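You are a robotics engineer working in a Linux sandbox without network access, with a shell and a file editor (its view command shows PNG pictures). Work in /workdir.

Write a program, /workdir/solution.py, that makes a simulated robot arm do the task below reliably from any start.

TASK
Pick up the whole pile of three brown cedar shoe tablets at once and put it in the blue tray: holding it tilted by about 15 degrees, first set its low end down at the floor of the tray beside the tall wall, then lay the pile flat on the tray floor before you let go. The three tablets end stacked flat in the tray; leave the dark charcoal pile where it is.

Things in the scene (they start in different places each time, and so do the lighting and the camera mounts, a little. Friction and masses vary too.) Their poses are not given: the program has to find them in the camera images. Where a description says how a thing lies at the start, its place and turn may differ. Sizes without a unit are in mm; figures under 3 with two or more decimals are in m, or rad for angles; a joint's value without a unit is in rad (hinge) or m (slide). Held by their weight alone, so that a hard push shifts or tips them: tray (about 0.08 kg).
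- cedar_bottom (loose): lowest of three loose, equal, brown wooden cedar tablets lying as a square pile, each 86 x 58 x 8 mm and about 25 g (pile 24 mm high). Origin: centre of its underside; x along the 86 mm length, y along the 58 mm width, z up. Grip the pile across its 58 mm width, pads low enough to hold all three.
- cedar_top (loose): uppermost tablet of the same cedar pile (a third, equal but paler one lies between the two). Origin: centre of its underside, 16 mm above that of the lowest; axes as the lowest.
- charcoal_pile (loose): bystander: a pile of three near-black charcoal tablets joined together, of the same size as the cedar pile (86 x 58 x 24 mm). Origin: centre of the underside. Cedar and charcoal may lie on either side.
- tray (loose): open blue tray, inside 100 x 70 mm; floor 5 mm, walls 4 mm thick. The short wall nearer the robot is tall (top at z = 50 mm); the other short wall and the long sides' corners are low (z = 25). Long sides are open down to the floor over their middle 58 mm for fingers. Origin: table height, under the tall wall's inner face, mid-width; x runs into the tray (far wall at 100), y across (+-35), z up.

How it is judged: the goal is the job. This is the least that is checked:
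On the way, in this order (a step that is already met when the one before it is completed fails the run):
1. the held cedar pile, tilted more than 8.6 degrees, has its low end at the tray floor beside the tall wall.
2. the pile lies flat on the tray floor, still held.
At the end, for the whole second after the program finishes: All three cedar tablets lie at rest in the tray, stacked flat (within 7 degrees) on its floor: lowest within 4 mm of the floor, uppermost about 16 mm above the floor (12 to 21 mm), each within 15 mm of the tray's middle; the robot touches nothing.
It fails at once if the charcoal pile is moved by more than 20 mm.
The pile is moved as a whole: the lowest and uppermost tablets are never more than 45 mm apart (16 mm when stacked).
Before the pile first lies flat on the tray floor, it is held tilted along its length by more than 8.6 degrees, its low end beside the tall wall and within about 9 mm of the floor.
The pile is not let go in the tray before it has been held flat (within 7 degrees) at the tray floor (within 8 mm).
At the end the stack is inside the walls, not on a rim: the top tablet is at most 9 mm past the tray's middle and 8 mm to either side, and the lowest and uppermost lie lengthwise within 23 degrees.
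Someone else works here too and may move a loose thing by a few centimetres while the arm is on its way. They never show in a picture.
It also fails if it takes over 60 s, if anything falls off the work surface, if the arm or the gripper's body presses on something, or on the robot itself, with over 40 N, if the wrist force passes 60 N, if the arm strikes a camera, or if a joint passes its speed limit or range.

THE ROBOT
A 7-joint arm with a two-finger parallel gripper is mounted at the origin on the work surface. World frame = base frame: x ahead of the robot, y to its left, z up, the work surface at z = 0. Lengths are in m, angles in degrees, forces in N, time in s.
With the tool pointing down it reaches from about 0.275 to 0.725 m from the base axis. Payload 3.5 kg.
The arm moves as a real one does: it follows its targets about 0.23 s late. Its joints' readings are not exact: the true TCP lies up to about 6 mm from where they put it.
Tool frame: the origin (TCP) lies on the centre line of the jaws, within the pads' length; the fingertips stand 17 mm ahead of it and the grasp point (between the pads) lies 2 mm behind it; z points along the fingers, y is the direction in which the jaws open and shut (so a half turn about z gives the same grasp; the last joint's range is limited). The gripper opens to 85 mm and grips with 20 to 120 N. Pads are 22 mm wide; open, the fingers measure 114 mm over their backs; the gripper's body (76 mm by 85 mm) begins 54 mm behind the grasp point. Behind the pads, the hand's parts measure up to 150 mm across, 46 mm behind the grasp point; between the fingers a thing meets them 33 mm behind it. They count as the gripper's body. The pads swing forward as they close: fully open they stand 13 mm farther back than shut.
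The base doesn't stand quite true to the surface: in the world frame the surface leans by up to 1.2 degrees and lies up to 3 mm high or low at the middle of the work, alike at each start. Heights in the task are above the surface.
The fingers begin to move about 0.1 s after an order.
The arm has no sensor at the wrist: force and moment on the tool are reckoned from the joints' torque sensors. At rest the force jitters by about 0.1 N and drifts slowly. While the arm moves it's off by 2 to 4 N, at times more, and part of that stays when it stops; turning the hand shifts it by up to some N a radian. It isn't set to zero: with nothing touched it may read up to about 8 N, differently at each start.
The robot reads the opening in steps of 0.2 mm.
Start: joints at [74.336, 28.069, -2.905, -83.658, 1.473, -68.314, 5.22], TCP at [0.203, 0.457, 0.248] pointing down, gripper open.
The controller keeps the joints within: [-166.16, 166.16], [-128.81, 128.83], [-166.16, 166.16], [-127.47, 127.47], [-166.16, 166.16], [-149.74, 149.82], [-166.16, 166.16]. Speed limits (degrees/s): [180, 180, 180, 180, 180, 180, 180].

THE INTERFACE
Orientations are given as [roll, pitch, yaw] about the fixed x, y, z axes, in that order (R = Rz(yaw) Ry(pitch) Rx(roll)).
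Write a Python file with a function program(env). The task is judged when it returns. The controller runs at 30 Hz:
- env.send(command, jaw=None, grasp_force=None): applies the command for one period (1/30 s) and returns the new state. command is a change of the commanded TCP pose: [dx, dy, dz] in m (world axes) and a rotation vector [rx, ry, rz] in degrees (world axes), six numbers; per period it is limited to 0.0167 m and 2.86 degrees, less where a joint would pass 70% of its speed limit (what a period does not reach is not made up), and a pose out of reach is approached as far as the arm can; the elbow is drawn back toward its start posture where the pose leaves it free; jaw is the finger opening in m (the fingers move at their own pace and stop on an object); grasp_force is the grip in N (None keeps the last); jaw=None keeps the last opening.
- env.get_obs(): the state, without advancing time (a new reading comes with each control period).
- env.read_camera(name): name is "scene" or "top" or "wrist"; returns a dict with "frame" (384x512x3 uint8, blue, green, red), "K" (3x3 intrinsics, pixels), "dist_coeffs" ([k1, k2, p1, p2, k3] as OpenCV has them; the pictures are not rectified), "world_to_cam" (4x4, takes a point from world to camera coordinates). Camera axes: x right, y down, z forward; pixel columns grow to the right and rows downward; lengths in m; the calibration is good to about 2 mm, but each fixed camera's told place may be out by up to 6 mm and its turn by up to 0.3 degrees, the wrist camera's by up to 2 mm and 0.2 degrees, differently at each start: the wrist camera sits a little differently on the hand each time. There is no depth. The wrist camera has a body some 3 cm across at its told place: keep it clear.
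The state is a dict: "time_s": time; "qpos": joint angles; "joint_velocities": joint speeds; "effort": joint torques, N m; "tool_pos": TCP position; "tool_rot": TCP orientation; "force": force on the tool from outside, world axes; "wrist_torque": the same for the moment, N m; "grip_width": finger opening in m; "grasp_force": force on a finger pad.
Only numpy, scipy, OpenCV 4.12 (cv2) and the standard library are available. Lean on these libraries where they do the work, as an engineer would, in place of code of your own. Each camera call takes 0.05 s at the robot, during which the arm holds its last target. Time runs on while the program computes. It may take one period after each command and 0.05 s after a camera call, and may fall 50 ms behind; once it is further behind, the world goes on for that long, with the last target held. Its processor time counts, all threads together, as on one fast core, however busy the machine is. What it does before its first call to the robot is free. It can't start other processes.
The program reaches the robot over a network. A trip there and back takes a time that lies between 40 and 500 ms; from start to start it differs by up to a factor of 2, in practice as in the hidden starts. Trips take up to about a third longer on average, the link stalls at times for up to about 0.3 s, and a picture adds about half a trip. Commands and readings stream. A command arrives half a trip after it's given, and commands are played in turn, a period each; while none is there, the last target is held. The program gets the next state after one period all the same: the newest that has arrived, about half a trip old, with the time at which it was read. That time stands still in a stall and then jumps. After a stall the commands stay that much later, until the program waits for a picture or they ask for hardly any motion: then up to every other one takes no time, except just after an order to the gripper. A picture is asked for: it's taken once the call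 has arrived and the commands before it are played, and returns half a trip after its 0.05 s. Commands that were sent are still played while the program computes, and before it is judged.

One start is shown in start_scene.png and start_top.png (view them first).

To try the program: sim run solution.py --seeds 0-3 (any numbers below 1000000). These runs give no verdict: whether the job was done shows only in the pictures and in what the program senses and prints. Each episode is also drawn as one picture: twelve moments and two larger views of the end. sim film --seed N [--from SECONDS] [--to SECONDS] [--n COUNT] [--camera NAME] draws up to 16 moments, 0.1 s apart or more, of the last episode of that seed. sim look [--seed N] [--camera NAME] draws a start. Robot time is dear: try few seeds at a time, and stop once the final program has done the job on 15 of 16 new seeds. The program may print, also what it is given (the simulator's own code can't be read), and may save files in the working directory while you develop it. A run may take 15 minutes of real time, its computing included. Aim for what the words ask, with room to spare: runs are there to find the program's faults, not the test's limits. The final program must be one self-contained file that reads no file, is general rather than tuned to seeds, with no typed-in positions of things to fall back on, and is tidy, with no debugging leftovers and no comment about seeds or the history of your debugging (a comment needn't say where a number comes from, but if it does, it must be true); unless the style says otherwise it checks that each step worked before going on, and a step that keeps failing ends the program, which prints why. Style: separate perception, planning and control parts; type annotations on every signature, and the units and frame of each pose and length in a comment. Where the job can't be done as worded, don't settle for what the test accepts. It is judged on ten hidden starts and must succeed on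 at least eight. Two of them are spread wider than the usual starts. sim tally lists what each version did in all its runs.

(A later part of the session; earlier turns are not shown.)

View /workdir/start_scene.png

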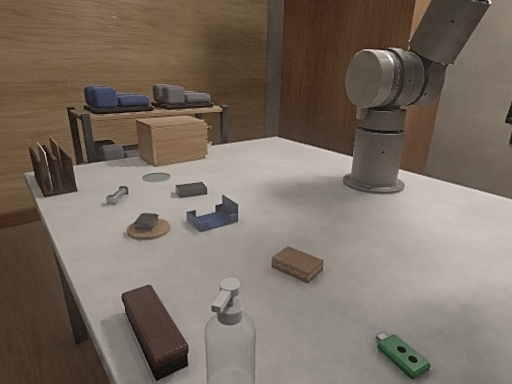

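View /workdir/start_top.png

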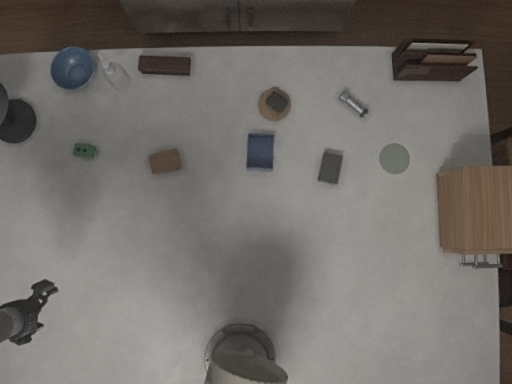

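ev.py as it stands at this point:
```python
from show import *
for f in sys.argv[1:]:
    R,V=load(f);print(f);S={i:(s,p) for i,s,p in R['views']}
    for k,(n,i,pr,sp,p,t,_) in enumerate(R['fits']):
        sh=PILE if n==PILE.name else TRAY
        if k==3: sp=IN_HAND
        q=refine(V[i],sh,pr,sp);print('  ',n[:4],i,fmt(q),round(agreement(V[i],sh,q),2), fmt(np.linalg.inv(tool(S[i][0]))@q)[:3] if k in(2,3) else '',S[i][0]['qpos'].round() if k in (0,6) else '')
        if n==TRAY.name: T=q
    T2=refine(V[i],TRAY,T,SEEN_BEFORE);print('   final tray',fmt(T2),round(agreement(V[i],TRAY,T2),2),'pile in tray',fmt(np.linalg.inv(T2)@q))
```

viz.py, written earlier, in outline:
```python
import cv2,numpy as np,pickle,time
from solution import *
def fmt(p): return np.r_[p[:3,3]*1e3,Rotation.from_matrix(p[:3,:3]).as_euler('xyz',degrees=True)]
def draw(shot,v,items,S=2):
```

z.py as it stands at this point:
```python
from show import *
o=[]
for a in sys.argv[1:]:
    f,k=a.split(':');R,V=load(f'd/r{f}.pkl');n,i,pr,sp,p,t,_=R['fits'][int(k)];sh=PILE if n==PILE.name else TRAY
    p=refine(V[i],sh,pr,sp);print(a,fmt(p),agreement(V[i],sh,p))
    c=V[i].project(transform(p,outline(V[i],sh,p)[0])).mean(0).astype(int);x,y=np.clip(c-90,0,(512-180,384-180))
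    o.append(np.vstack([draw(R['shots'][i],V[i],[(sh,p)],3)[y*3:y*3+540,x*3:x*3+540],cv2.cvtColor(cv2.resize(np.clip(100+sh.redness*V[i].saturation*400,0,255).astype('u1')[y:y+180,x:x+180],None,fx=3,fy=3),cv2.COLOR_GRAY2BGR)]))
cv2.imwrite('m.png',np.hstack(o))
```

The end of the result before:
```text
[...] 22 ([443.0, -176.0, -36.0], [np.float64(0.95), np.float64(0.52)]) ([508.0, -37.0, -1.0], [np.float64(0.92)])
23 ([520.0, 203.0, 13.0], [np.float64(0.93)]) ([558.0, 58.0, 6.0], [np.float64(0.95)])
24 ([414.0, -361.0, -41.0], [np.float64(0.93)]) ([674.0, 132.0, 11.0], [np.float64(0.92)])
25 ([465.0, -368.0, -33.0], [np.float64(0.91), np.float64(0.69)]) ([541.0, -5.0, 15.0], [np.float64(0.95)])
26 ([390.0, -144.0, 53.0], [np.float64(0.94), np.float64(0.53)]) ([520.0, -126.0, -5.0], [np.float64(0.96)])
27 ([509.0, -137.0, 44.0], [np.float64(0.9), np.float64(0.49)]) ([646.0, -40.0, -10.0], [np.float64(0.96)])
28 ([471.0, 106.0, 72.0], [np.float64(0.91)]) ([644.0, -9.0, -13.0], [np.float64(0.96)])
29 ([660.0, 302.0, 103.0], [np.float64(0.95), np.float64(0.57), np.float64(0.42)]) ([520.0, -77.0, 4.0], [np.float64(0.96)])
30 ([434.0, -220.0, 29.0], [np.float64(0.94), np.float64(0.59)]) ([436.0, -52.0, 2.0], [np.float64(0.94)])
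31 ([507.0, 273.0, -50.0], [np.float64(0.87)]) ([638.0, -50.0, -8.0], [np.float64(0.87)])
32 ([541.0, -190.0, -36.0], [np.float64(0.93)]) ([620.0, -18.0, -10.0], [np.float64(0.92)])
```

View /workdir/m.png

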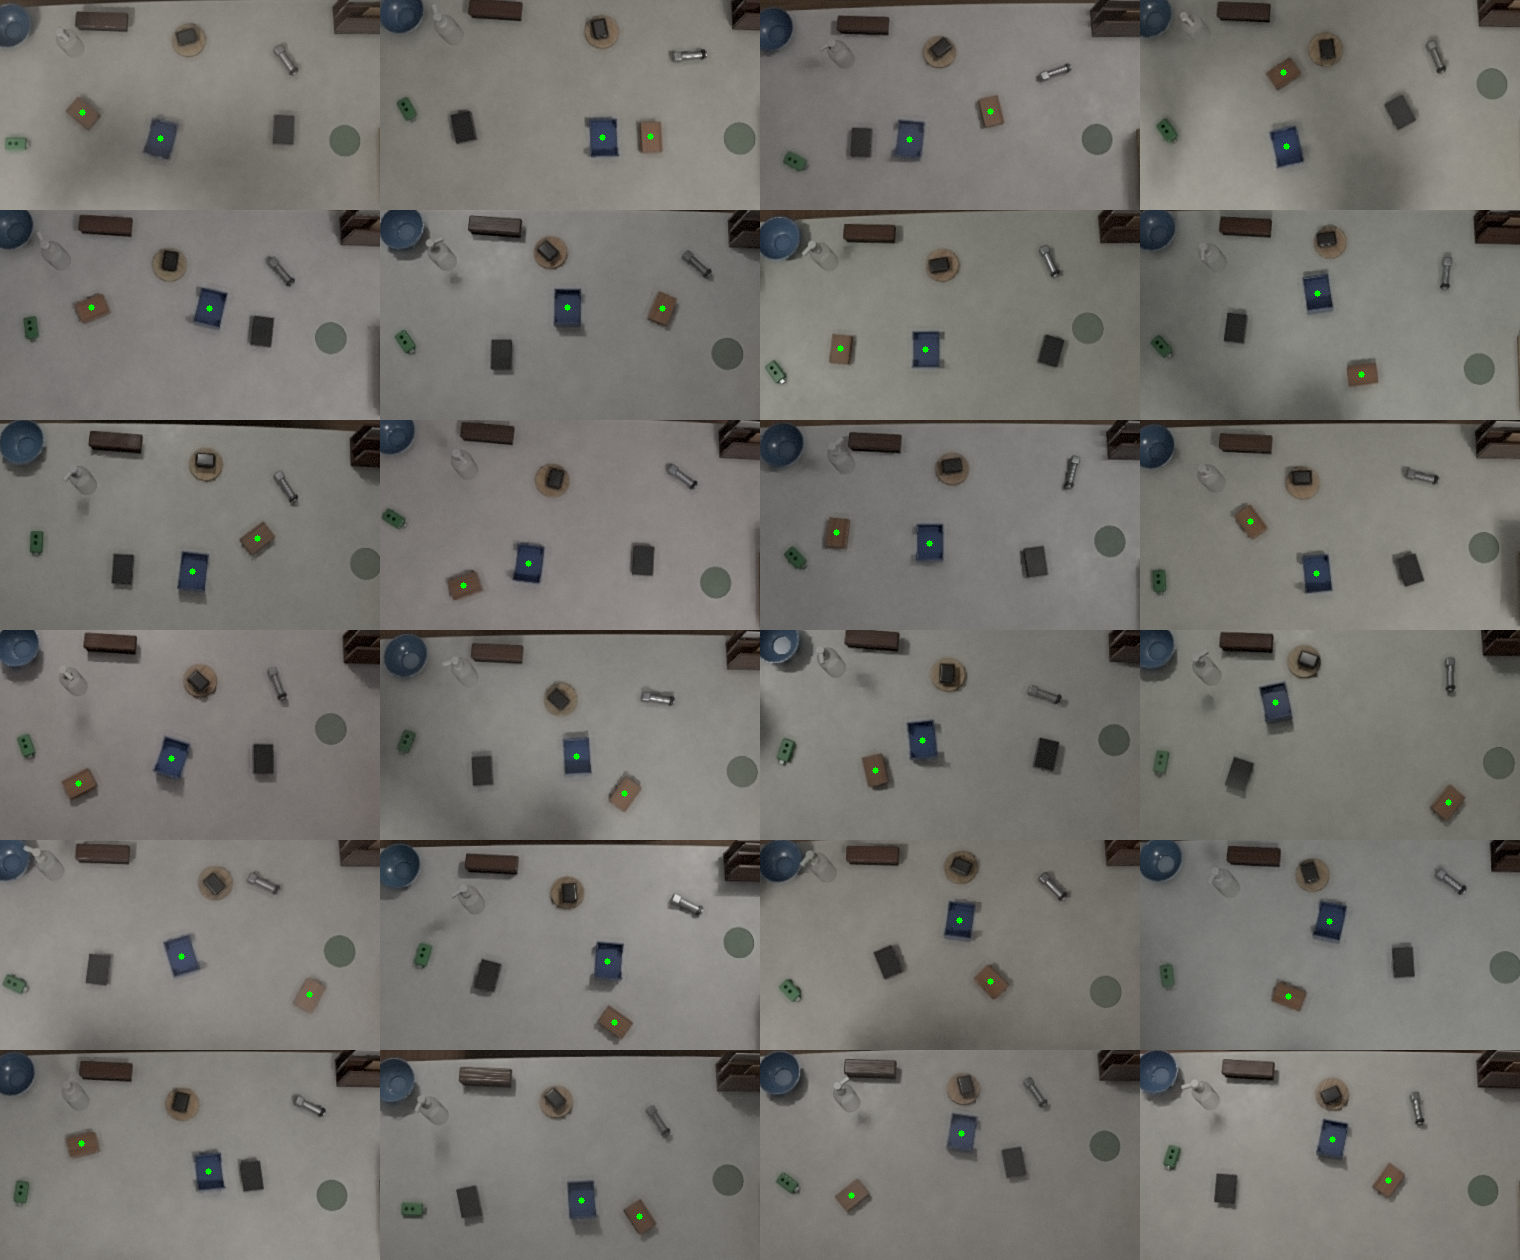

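```bash
cd /workdir; mkdir -p old; mv d/r*.pkl old; cat solution.py rec.txt > dev.py; sim run dev.py --seeds 101,103,115,116,120; python3 ev.py d/r*.pkl | grep -E "pkl|final"
```

```text
seed 101: ran (35.88 s, 0.28 s of it while the program computed)
  peaks (forces smoothed over 0.04 s; joint_speed as a share of its limit): {'wrist_N': 12.48, 'joint_speed': 0.35}
  printed:
    Done: the cedar pile lies flat in the tray.
    d/r00073.pkl
    4.4 cedar pile 0.99 [505.6, -244.4, -2.0, -0.0, 0.1, 3.0]
    6.6 cedar pile 0.99 [504.9, -245.0, -1.8, -0.0, 0.2, 3.0]
    8.6 cedar pile 0.91 [504.6, -245.7, -2.6, -0.0, 0.2, 2.9]
    12.8 touch 0 [505.0, -245.0, 8.0, 180.0, 0.2, 3.0]
    15.1 cedar pile 0.98 [504.2, -244.9, 15.1, -0.0, 0.2, 2.9]
    17.9 tray 0.99 [453.5, -106.7, 0.2, 0.0, 0.1, 2.9]
    19.7 tray 0.99 [453.2, -107.2, -0.5, 0.0, 0.1, 3.0]
    21.3 tray 0.98 [452.9, -108.2, -1.1, 0.0, 0.2, 3.1]
    27.3 touch 0 [500.0, -106.5, 29.5, -180.0, -14.9, 3.1]
    30.6 touch 0 [503.0, -106.3, 19.2, -180.0, 0.1, 3.1]
    34.2 cedar pile 0.99 [504.9, -106.1, 4.7, 0.0, 0.2, 3.7]
seed 103: ran (33.56 s, 0.28 s of it while the program computed)
  peaks (forces smoothed over 0.04 s; joint_speed as a share of its limit): {'wrist_N': 8.3, 'joint_speed': 0.32}; upsets: ['tray was moved 18 mm at 2.3 s']
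  printed:
    Done: the cedar pile lies flat in the tray.
    d/r09567.pkl
    4.4 cedar pile 0.99 [694.0, 101.6, -5.8, 0.0, -0.1, -58.1]
    6.2 cedar pile 0.99 [693.2, 101.5, -6.3, -0.0, -0.1, -58.0]
    8.0 cedar pile 0.99 [692.8, 101.4, -6.4, -0.0, -0.1, -58.0]
    11.4 touch 0 [693.2, 101.5, 4.4, 180.0, -0.1, -58.0]
    13.5 cedar pile 0.98 [692.2, 101.1, 10.8, -0.1, -0.1, -58.1]
    16.7 tray 0.99 [428.4, 64.7, -1.0, 0.0, -0.1, 12.0]
    18.4 tray 0.99 [428.3, 64.2, -1.1, 0.1, -0.1, 12.0]
    20.1 tray 0.98 [428.2, 64.2, -1.6, 0.1, -0.0, 11.8]
    25.7 touch 0 [473.9, 74.2, 30.0, -179.9, -15.0, 11.8]
    28.8 touch 0 [477.1, 74.9, 19.9, -179.9, -0.0, 11.8]
    31.9 cedar pile 0.99 [480.6, 75.3, 4.4, 0.0, 0.0, 11.9]
seed 115: ran (34.37 s, 0.34 s of it while the program computed)
  peaks (forces smoothed over 0.04 s; joint_speed as a share of its limit): {'wrist_N': 13.2, 'joint_speed': 0.44}
  printed:
    Done: the cedar pile lies flat in the tray.
    d/r90086.pkl
    4.5 cedar pile 0.99 [397.2, -360.9, -2.2, 0.0, 0.0, -42.3]
    6.6 cedar pile 0.99 [396.5, -359.8, -1.9, -0.0, -0.1, -42.5]
    8.5 cedar pile 0.91 [396.4, -358.9, -2.0, -0.0, -0.1, -42.3]
    11.1 touch 0 [396.5, -359.8, 10.7, 180.0, -0.1, -42.5]
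    13.5 cedar pile 0.81 [396.2, -358.7, 15.5, -0.1, -0.1, -42.3]
    17.1 tray 0.99 [651.0, 124.1, -7.3, 0.0, -0.1, 10.6]
    18.8 tray 0.98 [650.5, 123.6, -7.7, 0.1, -0.1, 10.6]
    20.5 tray 0.98 [650.9, 123.6, -7.9, 0.1, -0.1, 10.6]
    25.4 touch 0 [696.6, 132.0, 27.0, -179.9, -15.1, 10.6]
    29.4 touch 0 [700.2, 132.7, 16.2, -179.9, -0.1, 10.6]
    32.6 cedar pile 0.98 [702.6, 134.0, -2.1, 0.0, -0.1, 10.8]
seed 116: ran (35.68 s, 0.18 s of it while the program computed)
  peaks (forces smoothed over 0.04 s; joint_speed as a share of its limit): {'wrist_N': 12.01, 'joint_speed': 0.41}
  printed:
    Stopped: the cedar pile is not where it was expected
    d/r65728.pkl
    4.6 cedar pile 0.99 [451.4, -373.7, 2.0, -0.0, 0.0, -32.1]
    6.5 cedar pile 0.99 [449.8, -372.8, -1.0, -0.0, -0.0, -31.9]
    8.6 cedar pile 0.97 [449.3, -372.4, -1.7, -0.1, -0.1, -31.8]
    11.9 touch 0 [449.8, -372.8, 9.7, 180.0, -0.0, -31.9]
    14.2 cedar pile 0.98 [449.8, -370.9, 15.7, -0.1, 0.0, -31.9]
    17.4 tray 0.99 [528.1, -16.7, -1.5, 0.1, 0.1, 15.1]
    19.0 tray 0.99 [527.3, -17.0, -1.6, 0.0, 0.1, 15.0]
    20.6 tray 0.98 [527.5, -16.5, -2.2, 0.0, 0.2, 14.7]
    26.9 touch 0 [573.3, -6.1, 29.0, -179.9, -14.9, 14.8]
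    30.8 touch 0 [576.5, -5.2, 18.3, -179.9, 0.1, 14.8]
    34.0 cedar pile 0.54 [579.8, -2.8, 1.1, 0.0, 0.1, 14.7]
seed 120: ran (60.84 s, 0.17 s of it while the program computed)
  peaks (forces smoothed over 0.04 s; joint_speed as a share of its limit): {'wrist_N': 14.73, 'joint_speed': 0.33}
  printed:
    place: no contact where one was expected; trying again
    Done: the cedar pile lies flat in the tray.
    d/r20638.pkl
    3.4 cedar pile 0.99 [659.1, 287.4, -7.8, 0.0, 0.0, 103.1]
    5.3 cedar pile 0.99 [658.8, 287.1, -6.9, 0.1, 0.0, 103.1]
    7.1 cedar pile 0.99 [658.7, 286.6, -6.5, 0.1, -0.0, 103.2]
    10.0 touch 0 [658.8, 287.1, 5.0, -179.9, 0.0, 103.1]
    12.5 cedar pile 0.9 [657.1, 285.8, 10.7, 0.1, -0.1, 103.2]
    16.5 tray 0.99 [521.7, -91.9, -3.3, 0.0, -0.1, 4.8]
    18.1 tray 0.99 [521.0, -92.1, -3.3, 0.0, -0.2, 4.9]
    19.7 tray 0.98 [520.5, -92.7, -3.4, 0.0, -0.1, 5.0]
    25.0 touch 0 [567.2, -90.3, 29.8, 180.0, -15.1, 4.9]
    41.9 tray 0.99 [520.1, -92.9, -3.2, -0.0, -0.1, 4.8]
    44.4 tray 0.99 [519.5, -93.1, -3.4, -0.0, -0.1, 4.8]
    46.1 tray 0.98 [519.1, -93.7, -3.4, -0.0, -0.1, 4.8]
    51.4 touch 0 [565.8, -91.3, 29.8, 179.9, -15.0, 4.8]
    55.6 touch 0 [569.2, -91.1, 19.1, 179.9, -0.0, 4.8]
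    59.2 cedar pile 0.87 [572.9, -89.4, 2.2, -0.0, -0.1, 4.6]
seed 101 drawn, picture: /workdir/pics/film_13_101.png
seed 103 drawn, picture: /workdir/pics/film_13_103.png
seed 115 drawn, picture: /workdir/pics/film_13_115.png
seed 116 drawn, picture: /workdir/pics/film_13_116.png
seed 120 drawn, picture: /workdir/pics/film_13_120.png
5 run
d/r00073.pkl
   final tray [ 453.03 -107.24   -0.53   -0.04    0.08    2.95] 0.99 pile in tray [51.85 -1.49  5.29  0.07  0.11  0.76]
d/r09567.pkl
   final tray [428.19  64.08  -1.18   0.05  -0.04  11.92] 0.98 pile in tray [53.56  0.13  5.59 -0.01  0.07  0.02]
d/r20638.pkl
   final tray [519.28 -93.17  -3.46  -0.02  -0.15   4.74] 0.99 pile in tray [53.74 -0.65  5.47 -0.03  0.02 -0.19]
d/r65728.pkl
   final tray [527.4  -16.67  -2.71   0.06   0.13  14.92] 0.99 pile in tray [54.21 -0.08  3.93 -0.02 -0.   -0.27]
d/r90086.pkl
   final tray [650.29 123.51  -7.41   0.15  -0.16  10.61] 0.99 pile in tray [53.37  0.66  5.13 -0.1   0.1   0.19]
```

```bash
cd /workdir; python3 -c "
from viz import *
R=pickle.load(open('d/r20638.pkl','rb'));z=np.cumsum([c[2] for c,s in R['log']])*1e3
k=[i for i,(c,s) in enumerate(R['log']) if s['time_s']>19.6][0];z=z-z[k]+R['log'][k][1]['tool_pos'][2]*1e3
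for i,(c,s) in enumerate(R['log']):
  if i%8==0 and 21<s['time_s']<42: print(i,round(s['time_s'],2),round(z[i],2),fmt(tool(s)),s['force'],s['wrist_torque'],round(s['grip_width']*1e3,1),round(s['grasp_force']))
"; python3 z.py 65728:7 20638:10 90086:3 20638:3
```

View /workdir/m.png

```text
568 21.05 53.66 [568.71 -90.75  75.05 179.92 -15.19   4.99] [ 1.06 -0.77 -0.12] [-0.07  0.21 -0.02] 57.1 50
576 21.32 40.11 [567.47 -90.48  59.08 179.98 -15.06   4.96] [-0.02  0.   -0.4 ] [-0.06  0.23  0.01] 57.1 50
584 21.58 34.89 [ 567.27  -90.37   44.05 -180.    -15.04    4.94] [-1.22 -0.37 -0.83] [-0.06  0.3  -0.09] 57.1 50
592 21.85 34.89 [ 567.23  -90.34   35.35 -180.    -15.04    4.93] [-1.15 -1.58 -0.26] [-0.1   0.23 -0.16] 57.1 50
600 22.12 34.69 [567.44 -90.37  33.97 179.99 -15.08   4.93] [-1.21 -1.29 -0.16] [-0.08  0.24 -0.14] 57.1 50
608 22.38 34.29 [567.36 -90.34  33.57 180.   -15.07   4.93] [-1.33 -1.17 -0.5 ] [-0.07  0.27 -0.13] 57.1 50
616 22.65 33.89 [ 567.3   -90.32   33.11 -180.    -15.06    4.93] [-1.52 -1.08 -0.51] [-0.07  0.28 -0.15] 57.1 50
624 22.92 33.49 [ 567.27  -90.31   32.69 -180.    -15.06    4.93] [-1.34 -0.99 -0.72] [-0.05  0.28 -0.11] 57.1 50
632 23.17 33.09 [567.26 -90.31  32.31 180.   -15.06   4.93] [-1.54 -0.98 -0.56] [-0.06  0.26 -0.14] 57.1 50
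640 23.45 32.69 [567.21 -90.5   31.89 180.   -15.06   4.91] [-1.28 -0.75 -0.62] [-0.07  0.28 -0.11] 57.1 50
648 23.72 32.29 [567.2  -90.5   31.49 180.   -15.06   4.91] [-1.46 -0.46 -0.57] [-0.06  0.27 -0.09] 57.1 50
656 23.98 31.89 [ 567.25  -90.27   31.06 -179.99  -15.06    4.93] [-1.96 -0.75 -0.6 ] [-0.06  0.27 -0.12] 57.1 50
664 24.25 31.49 [ 567.25  -90.25   30.64 -179.99  -15.06    4.93] [-1.61 -1.11 -0.47] [-0.06  0.28 -0.16] 57.1 50
672 24.52 31.09 [ 567.25  -90.25   30.26 -179.99  -15.06    4.93] [-1.97 -0.87 -0.53] [-0.06  0.3  -0.14] 57.1 50
680 24.78 30.69 [ 567.31  -90.28   29.99 -180.    -15.07    4.93] [-2.69 -0.5   1.33] [-0.02  0.37 -0.16] 57.1 51
688 25.03 31.09 [567.39 -90.3   29.73 180.   -15.08   4.92] [-3.23  0.19  4.7 ] [ 0.04  0.42 -0.14] 57.1 51
696 25.31 31.09 [567.46 -90.32  29.57 179.99 -15.09   4.93] [-3.18  0.49  6.87] [ 0.05  0.43 -0.12] 57.1 51
704 25.58 31.06 [567.47 -90.32  29.57 179.99 -15.09   4.92] [-3.1   0.49  6.76] [ 0.03  0.44 -0.13] 57.1 51
712 25.85 30.49 [567.47 -90.32  29.57 180.   -15.09   4.92] [-3.17  0.43  6.76] [ 0.03  0.45 -0.12] 57.1 51
720 26.12 29.22 [ 567.68  -90.33   29.24 -179.9   -14.53    4.81] [-1.71 -0.29  6.21] [-0.16  0.15 -0.09] 57.1 51
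728 26.38 27.42 [ 568.38  -90.19   28.11 -179.89  -12.84    4.83] [ 0.13 -0.42  5.84] [-0.18  0.03 -0.03] 57.1 51
736 26.64 25.38 [ 569.34  -89.97   26.42 -179.87  -10.36    4.87] [ 1.01 -1.43  6.78] [-0.3  -0.16 -0.08] 57.1 51
744 26.9 23.47 [ 569.9   -90.     24.38 -179.87   -7.41    4.83] [1.98 0.83 6.05] [ 0.07 -0.15  0.  ] 57.1 51
752 27.18 22.03 [ 570.01  -90.61   22.11 -179.95   -4.22    4.87] [ 2.65 -0.73  4.37] [-0.28 -0.08  0.09] 57.1 51
760 27.26 21.35 [ 570.03  -90.3    21.54 -179.96   -3.45    4.92] [ 1.69 -1.28  4.95] [-0.4   0.04  0.06] 57.1 51
768 27.71 21.33 [ 570.33  -89.86   19.74 -179.96   -0.95    4.93] [ 1.97 -0.83  4.96] [-0.23 -0.05  0.02] 57.1 51
776 27.98 21.33 [ 570.42  -89.77   19.22 -179.95   -0.26    4.93] [ 1.29 -1.59  5.41] [-0.25  0.11 -0.06] 57.1 51
784 28.25 21.33 [ 570.52  -89.78   18.94 -179.96   -0.11    4.91] [ 0.49 -0.8   8.4 ] [-0.15  0.37 -0.11] 57.1 52
792 28.52 21.33 [ 570.92  -90.05   18.72 -179.98   -0.07    4.88] [-1.49  0.22 12.84] [-0.14  0.83 -0.11] 57.1 52
800 28.78 22.6 [ 570.9   -90.05   18.76 -179.98   -0.05    4.9 ] [ 0.34 -0.04 10.57] [-0.2   0.45 -0.05] 57.1 52
808 29.05 22.6 [ 570.88  -90.04   18.77 -179.97   -0.05    4.91] [ 0.83  0.03 10.24] [-0.21  0.34 -0.02] 57.1 52
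816 29.32 22.6 [ 570.4   -89.78   19.02 -179.97   -0.01    4.98] [ 1.53 -1.2   3.34] [-0.2   0.04 -0.01] 57.1 51
824 29.57 22.6 [ 569.67  -89.52   19.35 -179.96    0.06    4.97] [-0.12 -0.96 -2.4 ] [ 0.03  0.14 -0.07] 57.1 50
832 29.85 22.45 [570.29 -89.88  20.84 179.97  -0.04   4.98] [-0.29 -1.12 -3.  ] [ 0.05  0.14 -0.09] 57.1 50
840 30.12 22.35 [570.32 -89.95  21.17 179.96  -0.04   4.99] [-0.6  -0.83 -2.58] [ 0.04  0.13 -0.08] 57.1 50
848 30.38 22.35 [570.27 -89.98  21.09 179.95  -0.03   4.99] [-0.58 -0.56 -2.7 ] [ 0.05  0.13 -0.07] 57.1 50
856 30.65 22.35 [570.42 -90.    21.03 179.95  -0.05   4.99] [-1.03 -0.68 -2.87] [ 0.05  0.16 -0.09] 57.1 50
864 30.91 22.35 [570.46 -90.    21.03 179.95  -0.06   4.99] [-1.13 -0.67 -2.84] [ 0.06  0.17 -0.09] 57.1 50
872 31.18 22.35 [570.47 -90.    21.03 179.95  -0.06   4.99] [-1.22 -0.64 -2.85] [ 0.06  0.17 -0.1 ] 57.1 50
880 31.45 22.35 [570.47 -90.01  21.02 179.95  -0.06   4.99] [-1.22 -0.71 -2.89] [ 0.05  0.17 -0.09] 57.1 50
888 31.72 22.35 [570.47 -90.    21.02 179.95  -0.06   4.99] [-1.29 -0.65 -2.92] [ 0.05  0.17 -0.12] 57.1 50
896 31.86 22.35 [570.47 -90.01  21.02 179.95  -0.06   4.99] [-1.32 -0.69 -2.93] [ 0.06  0.17 -0.1 ] 57.1 50
904 32.25 22.35 [570.47 -90.01  21.03 179.95  -0.06   4.99] [-1.32 -0.74 -2.97] [ 0.07  0.19 -0.11] 57.1 50
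912 32.51 22.35 [570.47 -89.99  21.02 179.95  -0.06   4.99] [-1.32 -0.6  -3.01] [ 0.05  0.17 -0.1 ] 57.1 50
920 32.77 22.35 [570.47 -90.    21.03 179.95  -0.06   4.99] [-1.16 -0.6  -2.92] [ 0.06  0.18 -0.07] 57.1 50
928 33.05 22.35 [570.47 -90.    21.02 179.95  -0.06   4.99] [-1.17 -0.61 -2.92] [ 0.07  0.18 -0.09] 57.1 50
936 33.32 22.35 [570.47 -90.    21.03 179.95  -0.06   4.99] [-1.21 -0.6  -2.9 ] [ 0.06  0.16 -0.1 ] 57.1 50
944 33.58 22.35 [570.47 -90.    21.02 179.95  -0.06   4.99] [-1.17 -0.65 -2.9 ] [ 0.06  0.16 -0.08] 57.1 50
952 33.84 22.35 [570.47 -90.    21.02 179.95  -0.06   4.99] [-1.18 -0.72 -2.91] [ 0.05  0.15 -0.09] 57.1 50
960 34.11 22.35 [570.47 -90.    21.02 179.95  -0.06   4.99] [-1.1  -0.63 -2.85] [ 0.07  0.16 -0.09] 57.1 50
968 34.38 22.35 [570.47 -90.    21.02 179.95  -0.06   4.99] [-1.13 -0.71 -2.88] [ 0.05  0.16 -0.09] 57.1 50
976 34.65 22.35 [570.47 -90.    21.02 179.95  -0.06   4.99] [-1.22 -0.64 -2.94] [ 0.05  0.17 -0.09] 57.1 50
984 34.92 22.35 [570.47 -90.    21.02 179.95  -0.06   4.99] [-1.2  -0.59 -3.01] [ 0.06  0.17 -0.09] 57.1 50
992 35.18 22.35 [570.47 -90.    21.02 179.95  -0.06   4.99] [-1.25 -0.57 -3.01] [ 0.07  0.17 -0.1 ] 57.1 50
1000 35.44 22.35 [570.47 -90.    21.02 179.95  -0.06   4.99] [-1.33 -0.54 -2.8 ] [ 0.05  0.16 -0.09] 57.1 50
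1008 35.72 22.35 [570.47 -90.    21.02 179.95  -0.06   4.99] [-1.2  -0.43 -2.83] [ 0.06  0.15 -0.08] 57.1 50
1016 35.98 22.35 [570.47 -90.    21.02 179.95  -0.06   4.99] [-1.25 -0.55 -2.87] [ 0.06  0.16 -0.09] 57.1 50
1024 36.25 22.35 [570.47 -90.    21.02 179.95  -0.06   4.99] [-1.19 -0.53 -2.86] [ 0.06  0.16 -0.09] 57.1 50
1032 36.51 22.35 [570.47 -90.    21.02 179.95  -0.06   4.99] [-1.17 -0.55 -2.9 ] [ 0.05  0.17 -0.09] 57.1 50
1040 36.77 22.35 [570.47 -90.    21.02 179.95  -0.06   4.99] [-1.2  -0.56 -2.84] [ 0.05  0.16 -0.09] 57.1 50
1048 37.05 22.35 [570.47 -90.    21.02 179.95  -0.06   4.99] [-1.15 -0.49 -2.9 ] [ 0.05  0.16 -0.08] 57.1 50
1056 37.31 22.35 [570.47 -90.    21.02 179.95  -0.06   4.99] [-1.24 -0.56 -2.74] [ 0.05  0.17 -0.09] 57.1 50
1064 37.58 22.35 [570.47 -90.    21.02 179.95  -0.06   4.99] [-1.27 -0.53 -2.83] [ 0.06  0.17 -0.09] 57.1 50
1072 37.84 22.35 [570.47 -90.    21.02 179.95  -0.06   4.99] [-1.19 -0.56 -2.9 ] [ 0.06  0.17 -0.08] 57.1 50
1080 38.12 22.35 [570.47 -90.    21.02 179.95  -0.06   4.99] [-1.19 -0.52 -2.92] [ 0.06  0.16 -0.08] 57.1 50
1088 38.38 22.35 [570.47 -90.    21.02 179.95  -0.06   4.99] [-1.18 -0.51 -2.94] [ 0.04  0.16 -0.09] 57.1 50
1096 38.65 22.35 [570.47 -90.    21.02 179.95  -0.06   4.99] [-1.17 -0.55 -2.8 ] [ 0.07  0.18 -0.08] 57.1 50
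1104 38.9 22.35 [570.47 -90.    21.02 179.95  -0.06   4.99] [-1.1  -0.5  -2.88] [ 0.06  0.16 -0.07] 57.1 50
1112 39.18 22.35 [570.47 -90.    21.02 179.95  -0.06   4.99] [-1.2  -0.52 -2.88] [ 0.06  0.16 -0.08] 57.1 50
1120 39.45 22.35 [570.47 -90.    21.02 179.95  -0.06   4.99] [-1.22 -0.59 -2.81] [ 0.06  0.16 -0.08] 57.1 50
1128 39.71 22.35 [570.47 -90.    21.02 179.95  -0.06   4.99] [-1.23 -0.52 -2.82] [ 0.06  0.15 -0.08] 57.1 50
1136 39.98 36.19 [570.47 -90.    21.02 179.95  -0.06   4.99] [-1.2  -0.43 -2.72] [ 0.06  0.16 -0.07] 57.1 50
1144 40.24 79.13 [569.3  -89.95  27.25 179.96   0.08   4.99] [-0.23  0.67 -4.84] [0.14 0.21 0.04] 57.1 50
1152 40.52 102.58 [570.83 -90.7   64.97 179.84  -0.1    5.02] [-0.31 -1.6  -1.73] [-0.03  0.07 -0.12] 57.1 50
1160 40.78 122.5 [571.27 -90.27  95.84 179.89  -0.2    4.99] [ 0.54 -0.93 -2.42] [ 0.04  0.13 -0.06] 57.1 50
1168 41.05 167.25 [ 561.62  -90.24  112.17 -179.95   -0.04    5.01] [ 0.48  0.25 -3.75] [0.09 0.1  0.01] 57.1 50
1176 41.32 203.14 [533.19 -93.23 152.33 179.94  -0.1    4.96] [-0.33 -1.28 -2.01] [-0.01  0.09 -0.1 ] 57.1 50
1184 41.58 208.38 [503.63 -95.48 193.19 179.89  -0.25   4.94] [-1.71 -0.66 -2.7 ] [ 0.06  0.23 -0.09] 57.1 50
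1192 41.85 208.38 [492.1  -95.34 205.49 179.96  -0.05   5.02] [-0.41 -1.03 -2.93] [ 0.05  0.16 -0.06] 57.1 50
65728:7 [579.81  -2.8    1.1    0.04   0.13  14.65] 0.5359609195705604
20638:10 [572.87 -89.37   2.16  -0.04  -0.13   4.55] 0.8716174142279628
90086:3 [ 396.16 -358.68   15.54   -0.05   -0.05  -42.31] 0.8107305607753716
20638:3 [657.11 285.82  10.72   0.13  -0.09 103.19] 0.9025995825854335
```

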